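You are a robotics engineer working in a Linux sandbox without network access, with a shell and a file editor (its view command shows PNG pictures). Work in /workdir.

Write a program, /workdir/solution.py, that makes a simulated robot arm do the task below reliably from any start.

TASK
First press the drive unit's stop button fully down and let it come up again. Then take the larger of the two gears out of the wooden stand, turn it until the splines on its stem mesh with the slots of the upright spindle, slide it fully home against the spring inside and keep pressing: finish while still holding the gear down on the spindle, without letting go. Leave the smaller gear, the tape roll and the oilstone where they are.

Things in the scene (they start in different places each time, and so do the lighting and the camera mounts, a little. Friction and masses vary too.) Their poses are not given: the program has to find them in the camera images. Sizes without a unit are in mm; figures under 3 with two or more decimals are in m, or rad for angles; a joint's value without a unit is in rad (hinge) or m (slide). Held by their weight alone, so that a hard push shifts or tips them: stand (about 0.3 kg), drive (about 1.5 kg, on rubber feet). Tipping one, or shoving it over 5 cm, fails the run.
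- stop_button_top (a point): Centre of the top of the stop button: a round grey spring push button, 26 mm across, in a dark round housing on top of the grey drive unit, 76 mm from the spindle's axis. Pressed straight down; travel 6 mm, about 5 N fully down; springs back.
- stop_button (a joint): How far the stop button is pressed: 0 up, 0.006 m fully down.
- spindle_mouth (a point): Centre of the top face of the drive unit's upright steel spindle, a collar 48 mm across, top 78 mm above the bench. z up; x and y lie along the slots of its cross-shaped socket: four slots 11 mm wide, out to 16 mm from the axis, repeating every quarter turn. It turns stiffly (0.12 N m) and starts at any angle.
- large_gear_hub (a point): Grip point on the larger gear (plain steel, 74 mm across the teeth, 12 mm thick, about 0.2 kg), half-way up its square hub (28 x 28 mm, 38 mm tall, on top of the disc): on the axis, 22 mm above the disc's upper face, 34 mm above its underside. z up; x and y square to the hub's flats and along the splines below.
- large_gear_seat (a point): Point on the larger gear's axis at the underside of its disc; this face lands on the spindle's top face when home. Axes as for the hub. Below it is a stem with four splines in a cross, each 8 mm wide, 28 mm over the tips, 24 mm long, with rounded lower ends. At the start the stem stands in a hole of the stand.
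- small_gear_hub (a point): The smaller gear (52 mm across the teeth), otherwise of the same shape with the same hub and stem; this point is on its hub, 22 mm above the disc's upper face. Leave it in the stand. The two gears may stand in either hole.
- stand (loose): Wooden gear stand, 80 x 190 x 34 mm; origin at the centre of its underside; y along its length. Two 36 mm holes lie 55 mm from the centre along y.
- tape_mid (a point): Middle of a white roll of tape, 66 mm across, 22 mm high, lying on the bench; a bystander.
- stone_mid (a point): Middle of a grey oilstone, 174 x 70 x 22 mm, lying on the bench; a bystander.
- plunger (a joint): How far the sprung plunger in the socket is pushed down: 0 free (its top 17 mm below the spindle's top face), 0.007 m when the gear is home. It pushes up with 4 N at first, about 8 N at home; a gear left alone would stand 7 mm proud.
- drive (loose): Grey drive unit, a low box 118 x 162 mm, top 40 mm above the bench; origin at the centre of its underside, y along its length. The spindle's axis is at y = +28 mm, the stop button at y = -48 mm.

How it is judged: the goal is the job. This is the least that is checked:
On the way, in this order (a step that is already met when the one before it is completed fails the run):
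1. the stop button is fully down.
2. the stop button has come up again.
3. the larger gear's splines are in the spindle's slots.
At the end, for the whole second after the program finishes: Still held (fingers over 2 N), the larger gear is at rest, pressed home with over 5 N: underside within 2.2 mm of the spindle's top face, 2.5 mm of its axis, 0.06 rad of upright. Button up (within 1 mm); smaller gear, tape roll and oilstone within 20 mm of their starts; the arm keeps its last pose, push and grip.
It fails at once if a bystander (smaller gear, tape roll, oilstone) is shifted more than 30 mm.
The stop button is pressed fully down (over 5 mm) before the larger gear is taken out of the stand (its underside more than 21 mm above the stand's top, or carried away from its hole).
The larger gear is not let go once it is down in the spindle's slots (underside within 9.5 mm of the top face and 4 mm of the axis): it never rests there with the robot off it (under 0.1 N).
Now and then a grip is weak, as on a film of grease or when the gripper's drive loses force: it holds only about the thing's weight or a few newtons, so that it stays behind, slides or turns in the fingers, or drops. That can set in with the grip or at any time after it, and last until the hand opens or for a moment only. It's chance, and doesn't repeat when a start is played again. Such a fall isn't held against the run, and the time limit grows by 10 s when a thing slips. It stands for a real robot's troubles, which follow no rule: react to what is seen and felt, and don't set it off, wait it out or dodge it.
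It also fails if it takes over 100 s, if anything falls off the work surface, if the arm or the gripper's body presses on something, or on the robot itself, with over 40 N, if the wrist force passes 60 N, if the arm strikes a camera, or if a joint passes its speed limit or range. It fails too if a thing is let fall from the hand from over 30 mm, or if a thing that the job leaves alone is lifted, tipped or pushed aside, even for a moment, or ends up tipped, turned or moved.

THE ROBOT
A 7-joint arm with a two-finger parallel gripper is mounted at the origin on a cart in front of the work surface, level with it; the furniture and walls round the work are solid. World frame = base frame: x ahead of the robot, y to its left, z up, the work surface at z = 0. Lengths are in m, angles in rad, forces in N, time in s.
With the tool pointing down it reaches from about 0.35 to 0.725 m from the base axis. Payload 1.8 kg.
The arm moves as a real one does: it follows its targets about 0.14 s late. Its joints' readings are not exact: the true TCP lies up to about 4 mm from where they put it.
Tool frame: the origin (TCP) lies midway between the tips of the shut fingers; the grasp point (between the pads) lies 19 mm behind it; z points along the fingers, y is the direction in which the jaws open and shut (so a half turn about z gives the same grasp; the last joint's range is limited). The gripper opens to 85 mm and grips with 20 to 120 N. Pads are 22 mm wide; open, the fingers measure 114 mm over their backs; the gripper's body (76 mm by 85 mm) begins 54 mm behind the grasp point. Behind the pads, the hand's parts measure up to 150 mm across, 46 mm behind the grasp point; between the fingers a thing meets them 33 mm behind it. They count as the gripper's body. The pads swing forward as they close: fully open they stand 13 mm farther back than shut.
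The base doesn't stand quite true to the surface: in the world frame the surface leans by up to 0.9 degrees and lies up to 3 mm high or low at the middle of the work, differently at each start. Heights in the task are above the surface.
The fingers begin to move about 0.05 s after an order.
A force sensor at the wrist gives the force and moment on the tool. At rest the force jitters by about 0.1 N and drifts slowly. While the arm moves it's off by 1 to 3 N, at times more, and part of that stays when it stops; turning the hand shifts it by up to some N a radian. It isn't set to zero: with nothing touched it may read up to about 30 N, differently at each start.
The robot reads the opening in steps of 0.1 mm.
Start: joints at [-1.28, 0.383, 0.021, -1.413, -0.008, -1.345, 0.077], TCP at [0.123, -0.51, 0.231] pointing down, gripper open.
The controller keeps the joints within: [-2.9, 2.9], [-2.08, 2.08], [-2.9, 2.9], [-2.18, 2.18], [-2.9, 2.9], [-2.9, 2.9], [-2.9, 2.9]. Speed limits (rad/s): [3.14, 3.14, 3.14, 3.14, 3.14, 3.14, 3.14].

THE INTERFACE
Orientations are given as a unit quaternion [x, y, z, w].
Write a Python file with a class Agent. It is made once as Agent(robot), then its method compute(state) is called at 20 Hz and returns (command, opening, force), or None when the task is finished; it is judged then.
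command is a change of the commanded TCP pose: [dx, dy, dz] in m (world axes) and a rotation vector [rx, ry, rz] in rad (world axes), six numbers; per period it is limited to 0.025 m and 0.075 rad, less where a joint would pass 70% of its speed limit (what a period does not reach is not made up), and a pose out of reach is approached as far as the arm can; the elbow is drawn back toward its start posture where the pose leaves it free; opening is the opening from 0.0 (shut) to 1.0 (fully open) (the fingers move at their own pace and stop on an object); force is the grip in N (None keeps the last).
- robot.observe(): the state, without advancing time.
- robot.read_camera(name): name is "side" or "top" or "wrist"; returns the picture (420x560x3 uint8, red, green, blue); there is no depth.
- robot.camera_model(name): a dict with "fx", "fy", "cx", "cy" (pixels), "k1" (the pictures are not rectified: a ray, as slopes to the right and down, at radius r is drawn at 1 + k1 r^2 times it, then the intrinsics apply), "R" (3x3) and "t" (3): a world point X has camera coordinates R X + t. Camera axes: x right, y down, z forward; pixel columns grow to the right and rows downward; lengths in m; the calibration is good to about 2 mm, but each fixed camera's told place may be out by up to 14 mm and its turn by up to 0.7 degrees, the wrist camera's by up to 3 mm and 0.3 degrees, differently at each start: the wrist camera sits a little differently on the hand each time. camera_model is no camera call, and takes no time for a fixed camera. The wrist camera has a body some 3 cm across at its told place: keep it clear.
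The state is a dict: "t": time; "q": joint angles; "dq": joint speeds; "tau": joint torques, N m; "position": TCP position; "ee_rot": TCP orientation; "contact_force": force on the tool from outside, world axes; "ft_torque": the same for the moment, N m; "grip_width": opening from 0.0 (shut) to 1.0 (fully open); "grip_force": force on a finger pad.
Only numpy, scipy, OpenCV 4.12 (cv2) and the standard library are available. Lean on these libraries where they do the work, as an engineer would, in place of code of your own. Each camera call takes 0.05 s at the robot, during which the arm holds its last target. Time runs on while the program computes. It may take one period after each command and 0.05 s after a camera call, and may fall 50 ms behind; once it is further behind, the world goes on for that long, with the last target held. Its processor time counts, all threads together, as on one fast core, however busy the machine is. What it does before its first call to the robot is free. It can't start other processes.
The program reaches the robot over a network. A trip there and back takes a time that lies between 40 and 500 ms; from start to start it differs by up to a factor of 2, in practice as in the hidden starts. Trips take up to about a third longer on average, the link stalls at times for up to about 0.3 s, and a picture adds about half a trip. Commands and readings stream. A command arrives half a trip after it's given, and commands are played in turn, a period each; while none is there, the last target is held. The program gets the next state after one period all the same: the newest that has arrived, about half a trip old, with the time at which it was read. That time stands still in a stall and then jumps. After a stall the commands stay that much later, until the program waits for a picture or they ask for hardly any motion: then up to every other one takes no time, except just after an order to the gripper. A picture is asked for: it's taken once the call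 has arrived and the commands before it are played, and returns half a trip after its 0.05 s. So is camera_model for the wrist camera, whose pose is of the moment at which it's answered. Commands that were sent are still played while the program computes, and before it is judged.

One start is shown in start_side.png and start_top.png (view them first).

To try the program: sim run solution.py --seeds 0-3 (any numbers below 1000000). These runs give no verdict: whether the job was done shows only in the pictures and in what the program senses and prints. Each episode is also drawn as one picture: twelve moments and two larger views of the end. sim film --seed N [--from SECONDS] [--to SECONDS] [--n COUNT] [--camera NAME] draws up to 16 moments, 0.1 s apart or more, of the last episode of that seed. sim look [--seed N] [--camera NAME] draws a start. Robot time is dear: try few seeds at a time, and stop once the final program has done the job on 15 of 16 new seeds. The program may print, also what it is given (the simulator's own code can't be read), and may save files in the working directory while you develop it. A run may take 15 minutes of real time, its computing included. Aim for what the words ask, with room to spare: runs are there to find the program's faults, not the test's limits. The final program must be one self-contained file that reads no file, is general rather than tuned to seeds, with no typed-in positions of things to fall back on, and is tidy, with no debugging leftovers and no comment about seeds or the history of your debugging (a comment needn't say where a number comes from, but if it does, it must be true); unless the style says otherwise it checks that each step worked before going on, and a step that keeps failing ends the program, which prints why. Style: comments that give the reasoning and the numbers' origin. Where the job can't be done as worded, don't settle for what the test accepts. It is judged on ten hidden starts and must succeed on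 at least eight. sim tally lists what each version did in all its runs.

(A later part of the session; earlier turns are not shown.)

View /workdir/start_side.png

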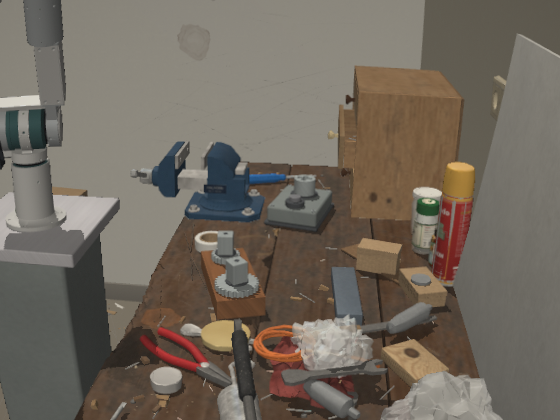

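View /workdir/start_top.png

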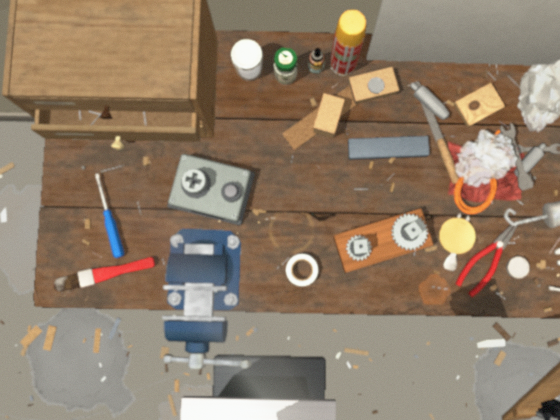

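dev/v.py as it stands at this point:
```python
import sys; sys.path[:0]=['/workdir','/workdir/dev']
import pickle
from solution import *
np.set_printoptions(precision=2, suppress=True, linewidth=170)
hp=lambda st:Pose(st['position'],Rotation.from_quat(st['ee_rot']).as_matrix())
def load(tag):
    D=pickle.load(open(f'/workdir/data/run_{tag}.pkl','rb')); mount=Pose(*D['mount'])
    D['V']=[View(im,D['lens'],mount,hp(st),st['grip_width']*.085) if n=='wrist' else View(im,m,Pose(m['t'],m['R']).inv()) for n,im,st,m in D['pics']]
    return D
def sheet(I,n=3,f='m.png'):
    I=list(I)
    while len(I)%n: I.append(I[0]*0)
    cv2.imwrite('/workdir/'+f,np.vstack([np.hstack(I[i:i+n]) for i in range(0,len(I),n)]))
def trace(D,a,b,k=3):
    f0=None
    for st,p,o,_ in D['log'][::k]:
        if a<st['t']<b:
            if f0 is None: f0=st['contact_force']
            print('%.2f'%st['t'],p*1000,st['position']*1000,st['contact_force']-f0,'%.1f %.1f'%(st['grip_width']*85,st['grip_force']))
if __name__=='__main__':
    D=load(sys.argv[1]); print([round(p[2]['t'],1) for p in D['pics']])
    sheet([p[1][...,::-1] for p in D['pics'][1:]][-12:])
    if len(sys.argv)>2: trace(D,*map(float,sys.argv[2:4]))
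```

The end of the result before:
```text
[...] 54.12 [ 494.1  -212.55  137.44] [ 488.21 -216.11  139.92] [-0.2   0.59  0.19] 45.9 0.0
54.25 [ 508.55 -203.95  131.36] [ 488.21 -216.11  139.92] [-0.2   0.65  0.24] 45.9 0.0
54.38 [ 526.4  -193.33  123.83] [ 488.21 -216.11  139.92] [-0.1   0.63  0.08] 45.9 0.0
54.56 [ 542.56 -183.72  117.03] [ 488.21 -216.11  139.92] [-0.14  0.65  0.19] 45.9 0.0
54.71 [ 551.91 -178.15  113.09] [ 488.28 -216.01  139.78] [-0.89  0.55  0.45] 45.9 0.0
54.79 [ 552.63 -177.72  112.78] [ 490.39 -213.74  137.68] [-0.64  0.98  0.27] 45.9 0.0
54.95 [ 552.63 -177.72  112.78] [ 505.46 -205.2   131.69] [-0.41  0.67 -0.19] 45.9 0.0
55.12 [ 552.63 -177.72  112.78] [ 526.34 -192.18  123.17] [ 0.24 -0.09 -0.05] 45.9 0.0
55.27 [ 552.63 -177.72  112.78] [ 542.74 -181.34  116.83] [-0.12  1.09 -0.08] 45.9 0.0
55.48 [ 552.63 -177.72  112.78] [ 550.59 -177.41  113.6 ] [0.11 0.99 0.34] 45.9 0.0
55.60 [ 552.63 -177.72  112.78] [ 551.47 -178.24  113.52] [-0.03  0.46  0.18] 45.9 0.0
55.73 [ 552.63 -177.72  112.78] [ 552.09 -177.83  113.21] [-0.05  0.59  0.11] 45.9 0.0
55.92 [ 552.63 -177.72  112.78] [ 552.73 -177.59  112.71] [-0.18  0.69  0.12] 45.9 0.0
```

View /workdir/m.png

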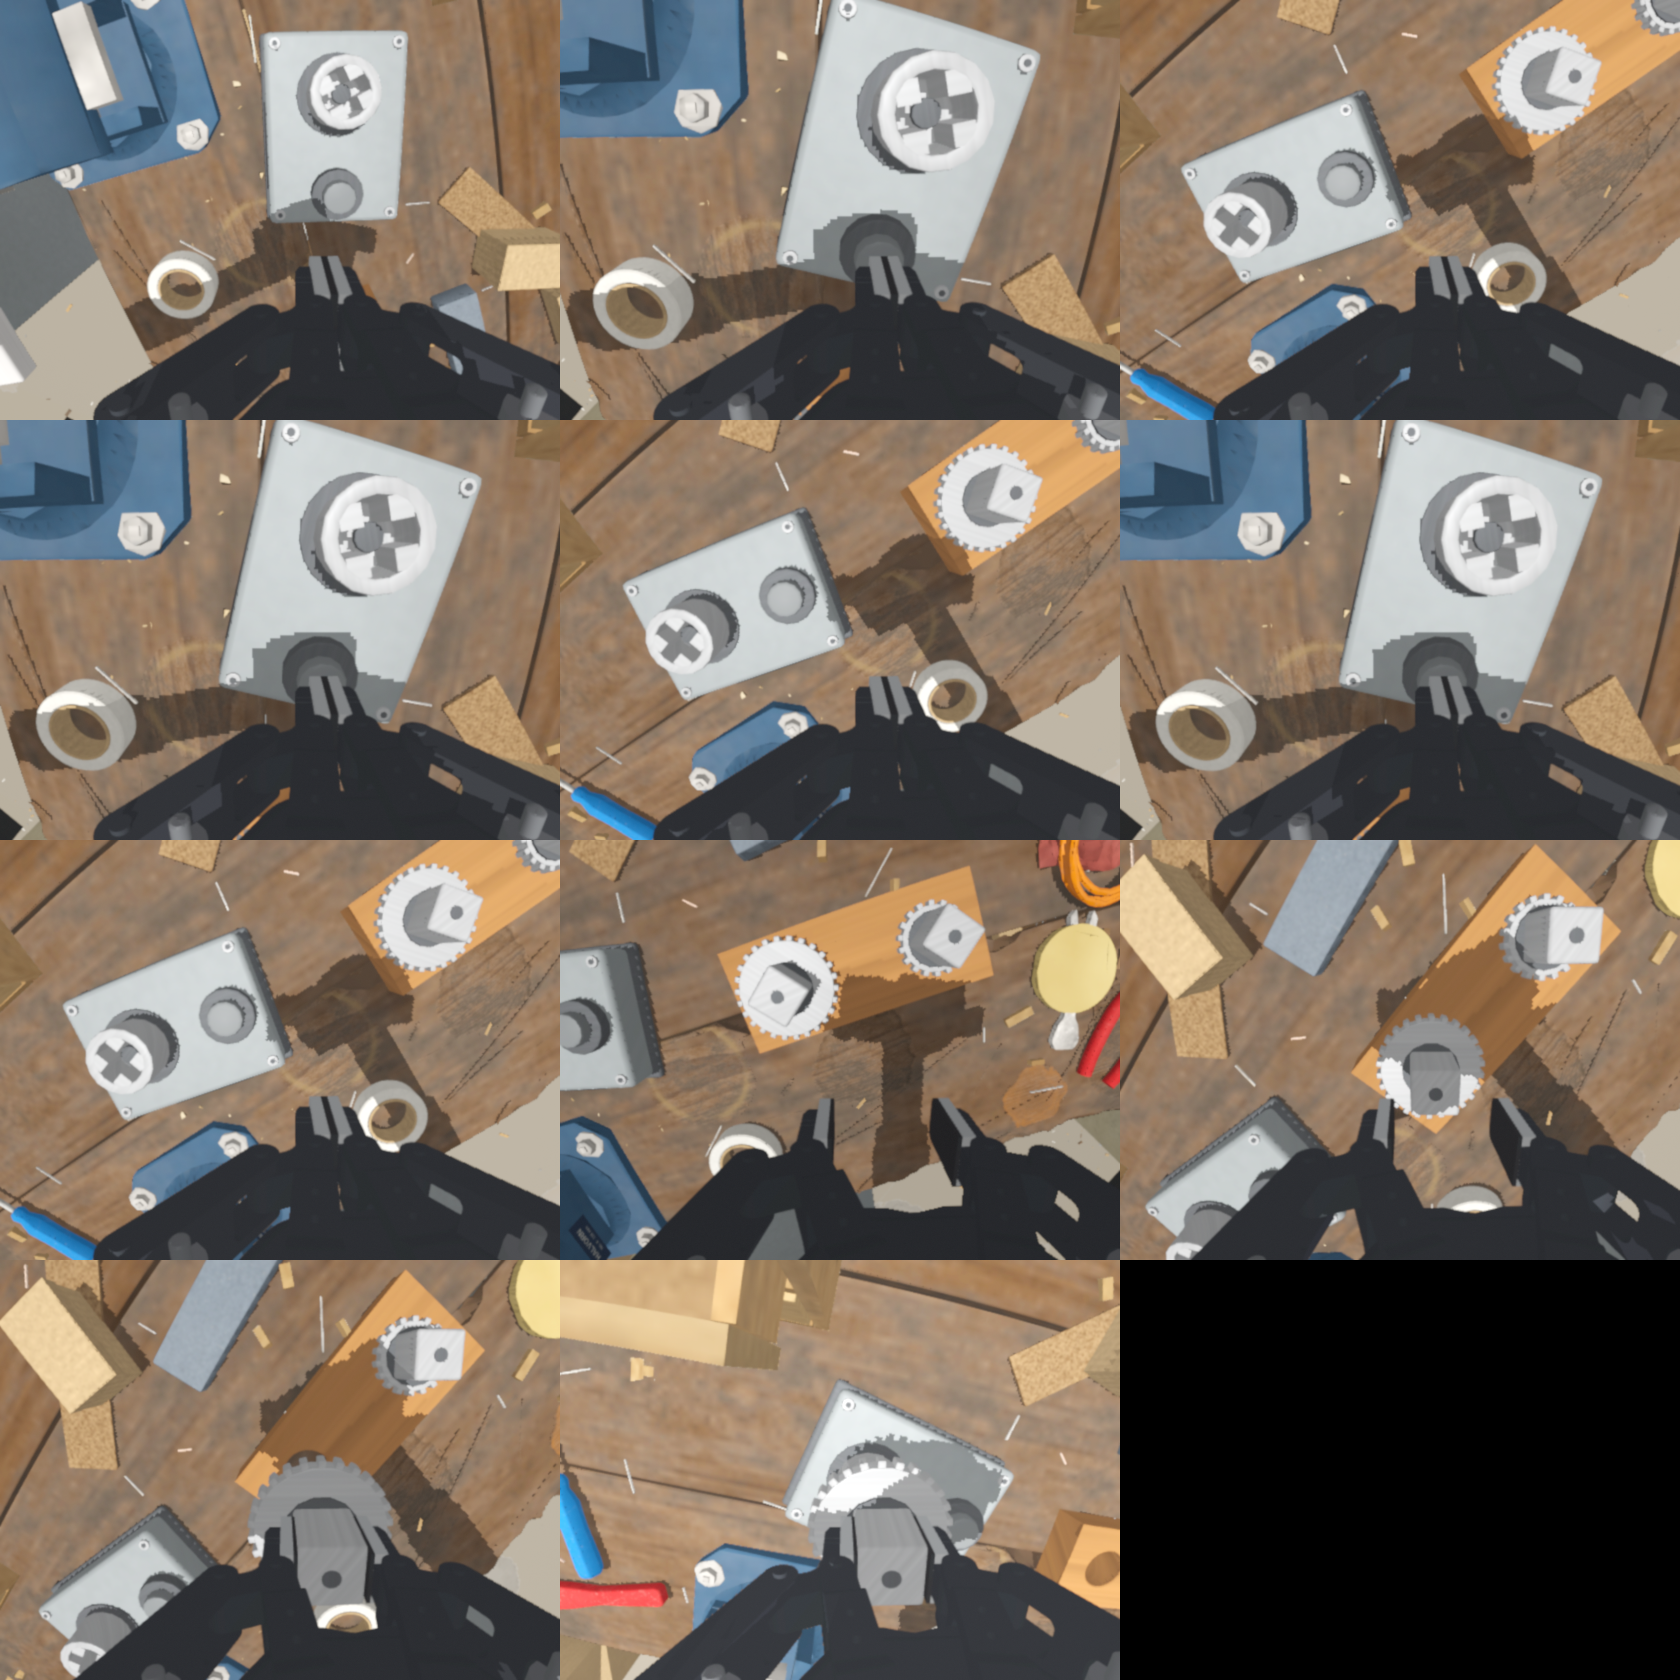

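```bash
cd /workdir; cat > dev/t4.py <<'E'
from v import *
D=load('231304'); V=D['V']
def ov(i,sh,p,r=93):
    v=V[i]; px=v.draw(sh,p)[1]; c=np.clip(px.mean(0).astype(int)-r,0,[560-2*r,420-2*r])
    o=cv2.resize(D['pics'][i][1][c[1]:c[1]+2*r,c[0]:c[0]+2*r,::-1],None,fx=3,fy=3,interpolation=cv2.INTER_CUBIC)
    for a in (px-c)*3+1: cv2.circle(o,tuple(np.round(a).astype(int)),1,(0,0,255),-1)
    return o
dr=Pose(*D['drive']); O=[]
print(rotvec(dr.R)*1000)
for i in (7,8,9):
    g=find_upright_gear(V[i],Pose([.553,-.177,.038],dr.R),.01); g=square_to_hub([V[i]],g); print(g.p*1000,g.R[:,2]*1000); O.append(ov(i,GEAR,g))
    g=fit([V[i]],GEAR,g,spread(.01,.01,.03,.1)); print('  ',g.p*1000,g.R[:,2]*1000)
for i in (10,11):
  for a in (0,QUARTER):
    v=V[i]; g=v.carrier@GRASP.inv()@along_z(angle=a); g=v.scan(GEAR,[g],.006,.0006)[0][1]
    g=fit([v],GEAR,g,spread(.003,.003,.02,.02),reaches=(3,2,2,1.5,1.5)); h=v.carrier.inv()@g; print(i,h.p*1000,h.R[:,2]*1000,v.support(GEAR,g))
    if v.support(GEAR,g)>.55: O.append(ov(i,GEAR,g))
O.append(ov(7,BUTTON_RIM,dr@BUTTON))
sheet(O)
trace(D,57,67,5); trace(D,72,86,5)
E
python3 dev/t4.py
```

View /workdir/m.png

```text
[  11.12   -2.32 -252.18]
[ 552.11 -175.31   39.81] [ -3.89  -7.47 999.96]
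   [ 551.8  -176.14   38.29] [  4.96  17.13 999.84]
[ 552.88 -176.59   39.7 ] [ -3.07 -15.56 999.87]
   [ 552.9  -176.65   39.89] [ -4.76 -13.17 999.9 ]
[ 552.65 -176.08   39.22] [  8.37 -16.16 999.83]
   [ 552.4  -175.87   38.82] [ 11.04 -17.66 999.78]
10 [-2.89  0.15 16.94] [  13.18    3.4  -999.91] 0.6235485781667898
10 [-2.86  0.14 16.77] [  15.52    2.92 -999.88] 0.47521159756074816
11 [-2.6   0.46 16.75] [  10.06   -3.24 -999.94] 0.7907975807888409
11 [-2.67  0.32 16.79] [  10.8    -0.46 -999.94] 0.5980131463535543
57.78 [ 552.98 -177.52  108.6 ] [ 552.7  -177.74  112.76] [0. 0. 0.] 45.9 0.0
58.02 [ 553.25 -177.25  103.54] [ 552.7  -177.74  112.75] [0.03 0.04 0.1 ] 45.9 0.0
58.33 [ 553.18 -177.1    95.23] [ 552.76 -177.72  112.72] [0.03 0.09 0.12] 45.9 0.0
58.58 [ 553.06 -176.86   81.86] [ 551.5  -176.65  106.44] [-0.26  0.31 -0.06] 45.9 0.0
58.72 [ 552.94 -176.62   68.02] [ 552.13 -177.06  104.17] [0.01 0.19 0.02] 45.9 0.0
59.01 [ 552.86 -176.45   58.33] [ 554.96 -177.59   96.67] [0.02 0.17 0.49] 45.9 0.0
59.32 [ 552.84 -176.41   56.42] [ 553.41 -176.88   79.28] [ 0.25  0.25 -0.19] 45.9 0.0
59.51 [ 552.84 -176.41   56.42] [ 553.06 -176.64   68.71] [-0.23 -0.29  0.23] 45.9 0.0
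59.80 [ 552.84 -176.41   56.42] [ 552.84 -176.41   58.  ] [-0.24  0.02 -0.21] 45.9 0.0
60.08 [ 552.84 -176.41   56.42] [ 552.88 -176.43   56.45] [ 0.37 -0.03 -0.1 ] 45.9 0.0
60.29 [ 552.82 -176.38   55.5 ] [ 552.8  -176.39   56.19] [0.22 0.14 0.05] 45.9 0.0
60.58 [ 552.81 -176.35   54.  ] [ 552.72 -176.36   55.9 ] [ 0.16  0.04 -0.11] 45.9 0.0
60.82 [ 552.79 -176.33   52.5 ] [ 552.67 -176.34   55.67] [ 0.24 -0.04 -0.09] 45.9 0.0
61.08 [ 552.78 -176.3    51.08] [ 552.82 -176.36   55.08] [ 0.26 -0.06 -0.04] 45.9 0.0
61.30 [ 552.78 -176.29   50.51] [ 553.01 -176.39   54.51] [ 0.31 -0.1  -0.01] 45.9 0.0
61.51 [ 552.77 -176.28   49.59] [ 553.03 -176.38   53.39] [ 0.05 -0.06  0.06] 45.9 0.0
61.83 [ 552.76 -176.25   48.09] [ 552.82 -176.29   51.  ] [ 0.23  0.12 -0.09] 45.9 0.0
62.08 [ 552.74 -176.22   46.59] [ 552.81 -176.29   50.23] [0.19 0.14 0.02] 45.9 0.0
62.22 [ 552.73 -176.21   45.62] [ 552.8  -176.27   49.61] [0.17 0.14 0.06] 45.9 0.0
62.57 [ 552.72 -176.18   44.13] [ 552.76 -176.22   47.61] [-0.04 -0.04  0.08] 45.9 0.0
62.83 [ 552.72 -176.17   43.42] [ 552.85 -176.36   47.42] [-0.23  0.24  4.6 ] 46.1 2.3
63.02 [ 552.76 -176.25   48.4 ] [ 552.84 -176.33   47.36] [-0.32  0.45  7.07] 46.1 3.5
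63.23 [ 552.8  -176.34   53.39] [ 552.86 -176.33   47.27] [-1.55  1.13 11.3 ] 46.1 5.7
63.54 [ 552.8  -176.34   53.39] [ 552.88 -176.33   47.22] [-2.71  1.57 14.58] 46.1 7.2
63.82 [ 552.8  -176.34   53.39] [ 552.65 -176.15   47.41] [1.76 0.13 4.94] 46.1 2.6
64.08 [ 552.8  -176.34   53.39] [ 550.22 -175.72   49.23] [0.02 0.26 0.18] 45.9 0.0
64.33 [ 552.8  -176.34   53.39] [ 552.18 -176.19   52.41] [-0.12 -0.11  0.35] 45.9 0.0
64.58 [ 552.8  -176.34   53.39] [ 552.67 -176.29   53.18] [0.17 0.18 0.19] 45.9 0.0
64.83 [ 552.8  -176.34   53.39] [ 552.78 -176.31   53.34] [0.13 0.06 0.12] 45.9 0.0
65.08 [ 552.8  -176.34   53.39] [ 552.83 -176.33   53.39] [0.16 0.1  0.11] 45.9 0.0
65.29 [ 552.8  -176.34   53.39] [ 552.87 -176.34   53.41] [ 0.18 -0.02  0.03] 45.9 0.0
65.53 [ 552.8  -176.34   53.39] [ 552.9  -176.35   53.43] [0.24 0.03 0.  ] 31.5 0.0
65.83 [ 552.8  -176.34   53.39] [ 553.02 -176.48   53.82] [ 0.16 -0.12 -0.46] 26.8 81.9
66.05 [ 552.81 -176.37   54.84] [ 552.99 -176.45   53.81] [ 0.05 -0.28 -0.3 ] 26.8 81.9
66.32 [ 552.92 -176.58   66.89] [ 552.98 -176.42   53.81] [-0.13 -0.22 -0.05] 26.8 81.8
66.57 [ 553.03 -176.82   80.26] [ 552.97 -176.41   53.81] [-0.12 -0.19  0.  ] 26.8 81.8
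66.79 [ 553.06 -176.87   86.49] [ 552.18 -175.34   54.54] [ 0.23  0.23 -3.12] 26.8 81.8
73.03 [596.94  56.53 129.65] [597.8   56.24 134.51] [0. 0. 0.] 26.8 81.4
73.31 [596.73  56.6  128.44] [597.81  56.25 134.51] [-0.06  0.02  0.03] 26.8 81.4
73.57 [596.73  56.6  128.44] [597.98  56.27 134.5 ] [-0.04 -0.07  0.04] 26.8 81.4
73.79 [596.73  56.6  128.44] [598.33  56.75 128.88] [ 0.05  0.31 -0.26] 26.8 81.4
74.07 [596.73  56.6  128.44] [596.76  56.53 127.91] [-0.1   0.03  0.13] 26.8 81.4
74.35 [596.73  56.6  128.44] [596.25  56.56 128.15] [-0.1  -0.01 -0.01] 26.8 81.4
74.58 [596.73  56.6  128.44] [595.66  56.48 128.17] [-0.18  0.05  0.27] 26.8 81.4
74.85 [596.73  56.6  128.44] [595.92  56.52 128.92] [0.03 0.1  0.09] 26.8 81.4
74.98 [596.73  56.6  128.44] [596.45  56.56 129.58] [-0.26  0.17 -0.13] 26.8 81.4
75.33 [596.73  56.6  128.44] [596.74  56.64 128.87] [-0.    0.14  0.02] 26.8 81.4
75.54 [596.73  56.6  128.44] [596.77  56.64 128.53] [-0.09  0.14 -0.01] 26.8 81.4
75.78 [596.74  56.64 126.44] [596.8   56.63 128.46] [-0.07  0.04 -0.08] 26.8 81.4
76.08 [596.74  56.67 124.45] [596.82  56.64 128.46] [-0.09  0.08  0.02] 26.8 81.4
76.35 [596.75  56.68 122.79] [596.74  56.6  128.29] [-0.03  0.13  0.17] 26.8 81.4
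76.59 [596.75  56.7  121.57] [597.38  56.73 127.07] [-0.24  0.05  0.08] 26.8 81.4
76.78 [596.76  56.71 120.6 ] [598.06  56.83 126.11] [-0.26  0.02 -0.03] 26.8 81.4
77.05 [596.76  56.73 118.87] [597.6   56.84 123.71] [-0.11  0.02 -0.06] 26.8 81.4
77.34 [596.77  56.75 116.87] [596.71  56.45 121.97] [-0.93 -0.08  1.29] 26.8 81.4
77.58 [596.78  56.77 115.06] [596.23  56.29 120.55] [-1.95 -0.2   0.96] 26.8 81.4
77.80 [596.78  56.78 113.55] [596.07  56.3  119.04] [-2.99 -0.62  0.68] 26.8 81.5
78.04 [596.79  56.8  111.96] [596.06  56.42 117.04] [-3.72 -0.95  1.02] 26.8 81.5
78.35 [596.8   56.82 109.96] [596.15  56.35 114.86] [-4.77 -0.72  1.21] 26.8 81.5
78.58 [596.8   56.84 108.06] [596.22  56.18 113.55] [-5.04 -0.97  1.31] 26.8 81.5
78.73 [596.81  56.85 107.19] [596.25  56.06 112.68] [-5.18 -0.78  1.21] 26.8 81.5
78.88 [596.81  56.86 106.1 ] [596.28  55.92 111.59] [-5.05 -0.88  1.29] 26.8 81.5
79.35 [596.82  56.88 104.1 ] [596.34  55.67 107.97] [-4.96 -1.02  1.22] 26.8 81.5
79.55 [596.83  56.9  102.1 ] [596.35  55.67 107.46] [-5.04 -0.92  1.82] 26.8 81.6
79.85 [596.83  56.91 101.57] [596.42  55.69 107.05] [-6.36 -1.01  5.71] 26.8 82.1
80.10 [596.83  56.93 100.15] [596.43  55.72 105.54] [-6.65 -1.06  6.46] 26.8 82.3
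80.30 [596.84  56.94  98.72] [596.45  55.75 104.21] [-7.   -0.88  7.23] 26.8 82.4
80.60 [596.84  56.95  97.73] [596.46  55.77 103.21] [-7.13 -1.03  7.66] 26.8 82.4
80.83 [596.85  56.96  96.52] [596.47  55.8  102.01] [-7.45 -0.9   8.42] 26.8 82.5
81.10 [596.85  56.98  95.55] [596.52  55.86 101.03] [-8.18 -1.1  11.08] 26.8 82.9
81.33 [596.85  56.98  95.45] [596.57  55.88 100.94] [-9.11 -0.99 14.07] 26.8 83.3
81.56 [596.85  56.98  95.45] [596.62  55.89 100.85] [-10.09  -0.89  17.4 ] 26.8 83.8
81.75 [596.85  56.98  95.45] [596.65  55.89 100.81] [-10.56  -0.78  18.93] 26.8 84.0
82.05 [596.85  56.98  95.45] [596.65  55.9  100.81] [-10.65  -0.79  19.11] 26.8 84.1
82.28 [596.85  56.98  95.45] [596.65  55.9  100.81] [-10.53  -0.77  19.26] 26.8 84.1
82.60 [596.85  56.98  95.29] [596.64  55.9  100.8 ] [-10.51  -0.71  19.33] 26.8 84.1
82.81 [596.85  56.98  95.29] [596.64  55.9  100.8 ] [-10.49  -0.73  19.45] 26.8 84.1
83.09 [596.85  56.98  95.29] [596.64  55.9  100.8 ] [-10.41  -0.69  19.71] 26.8 84.2
83.31 [596.85  56.98  95.29] [596.64  55.9  100.79] [-10.43  -0.65  19.96] 26.8 84.2
83.60 [596.85  56.98  95.29] [596.64  55.9  100.79] [-10.55  -0.68  20.12] 26.8 84.2
```

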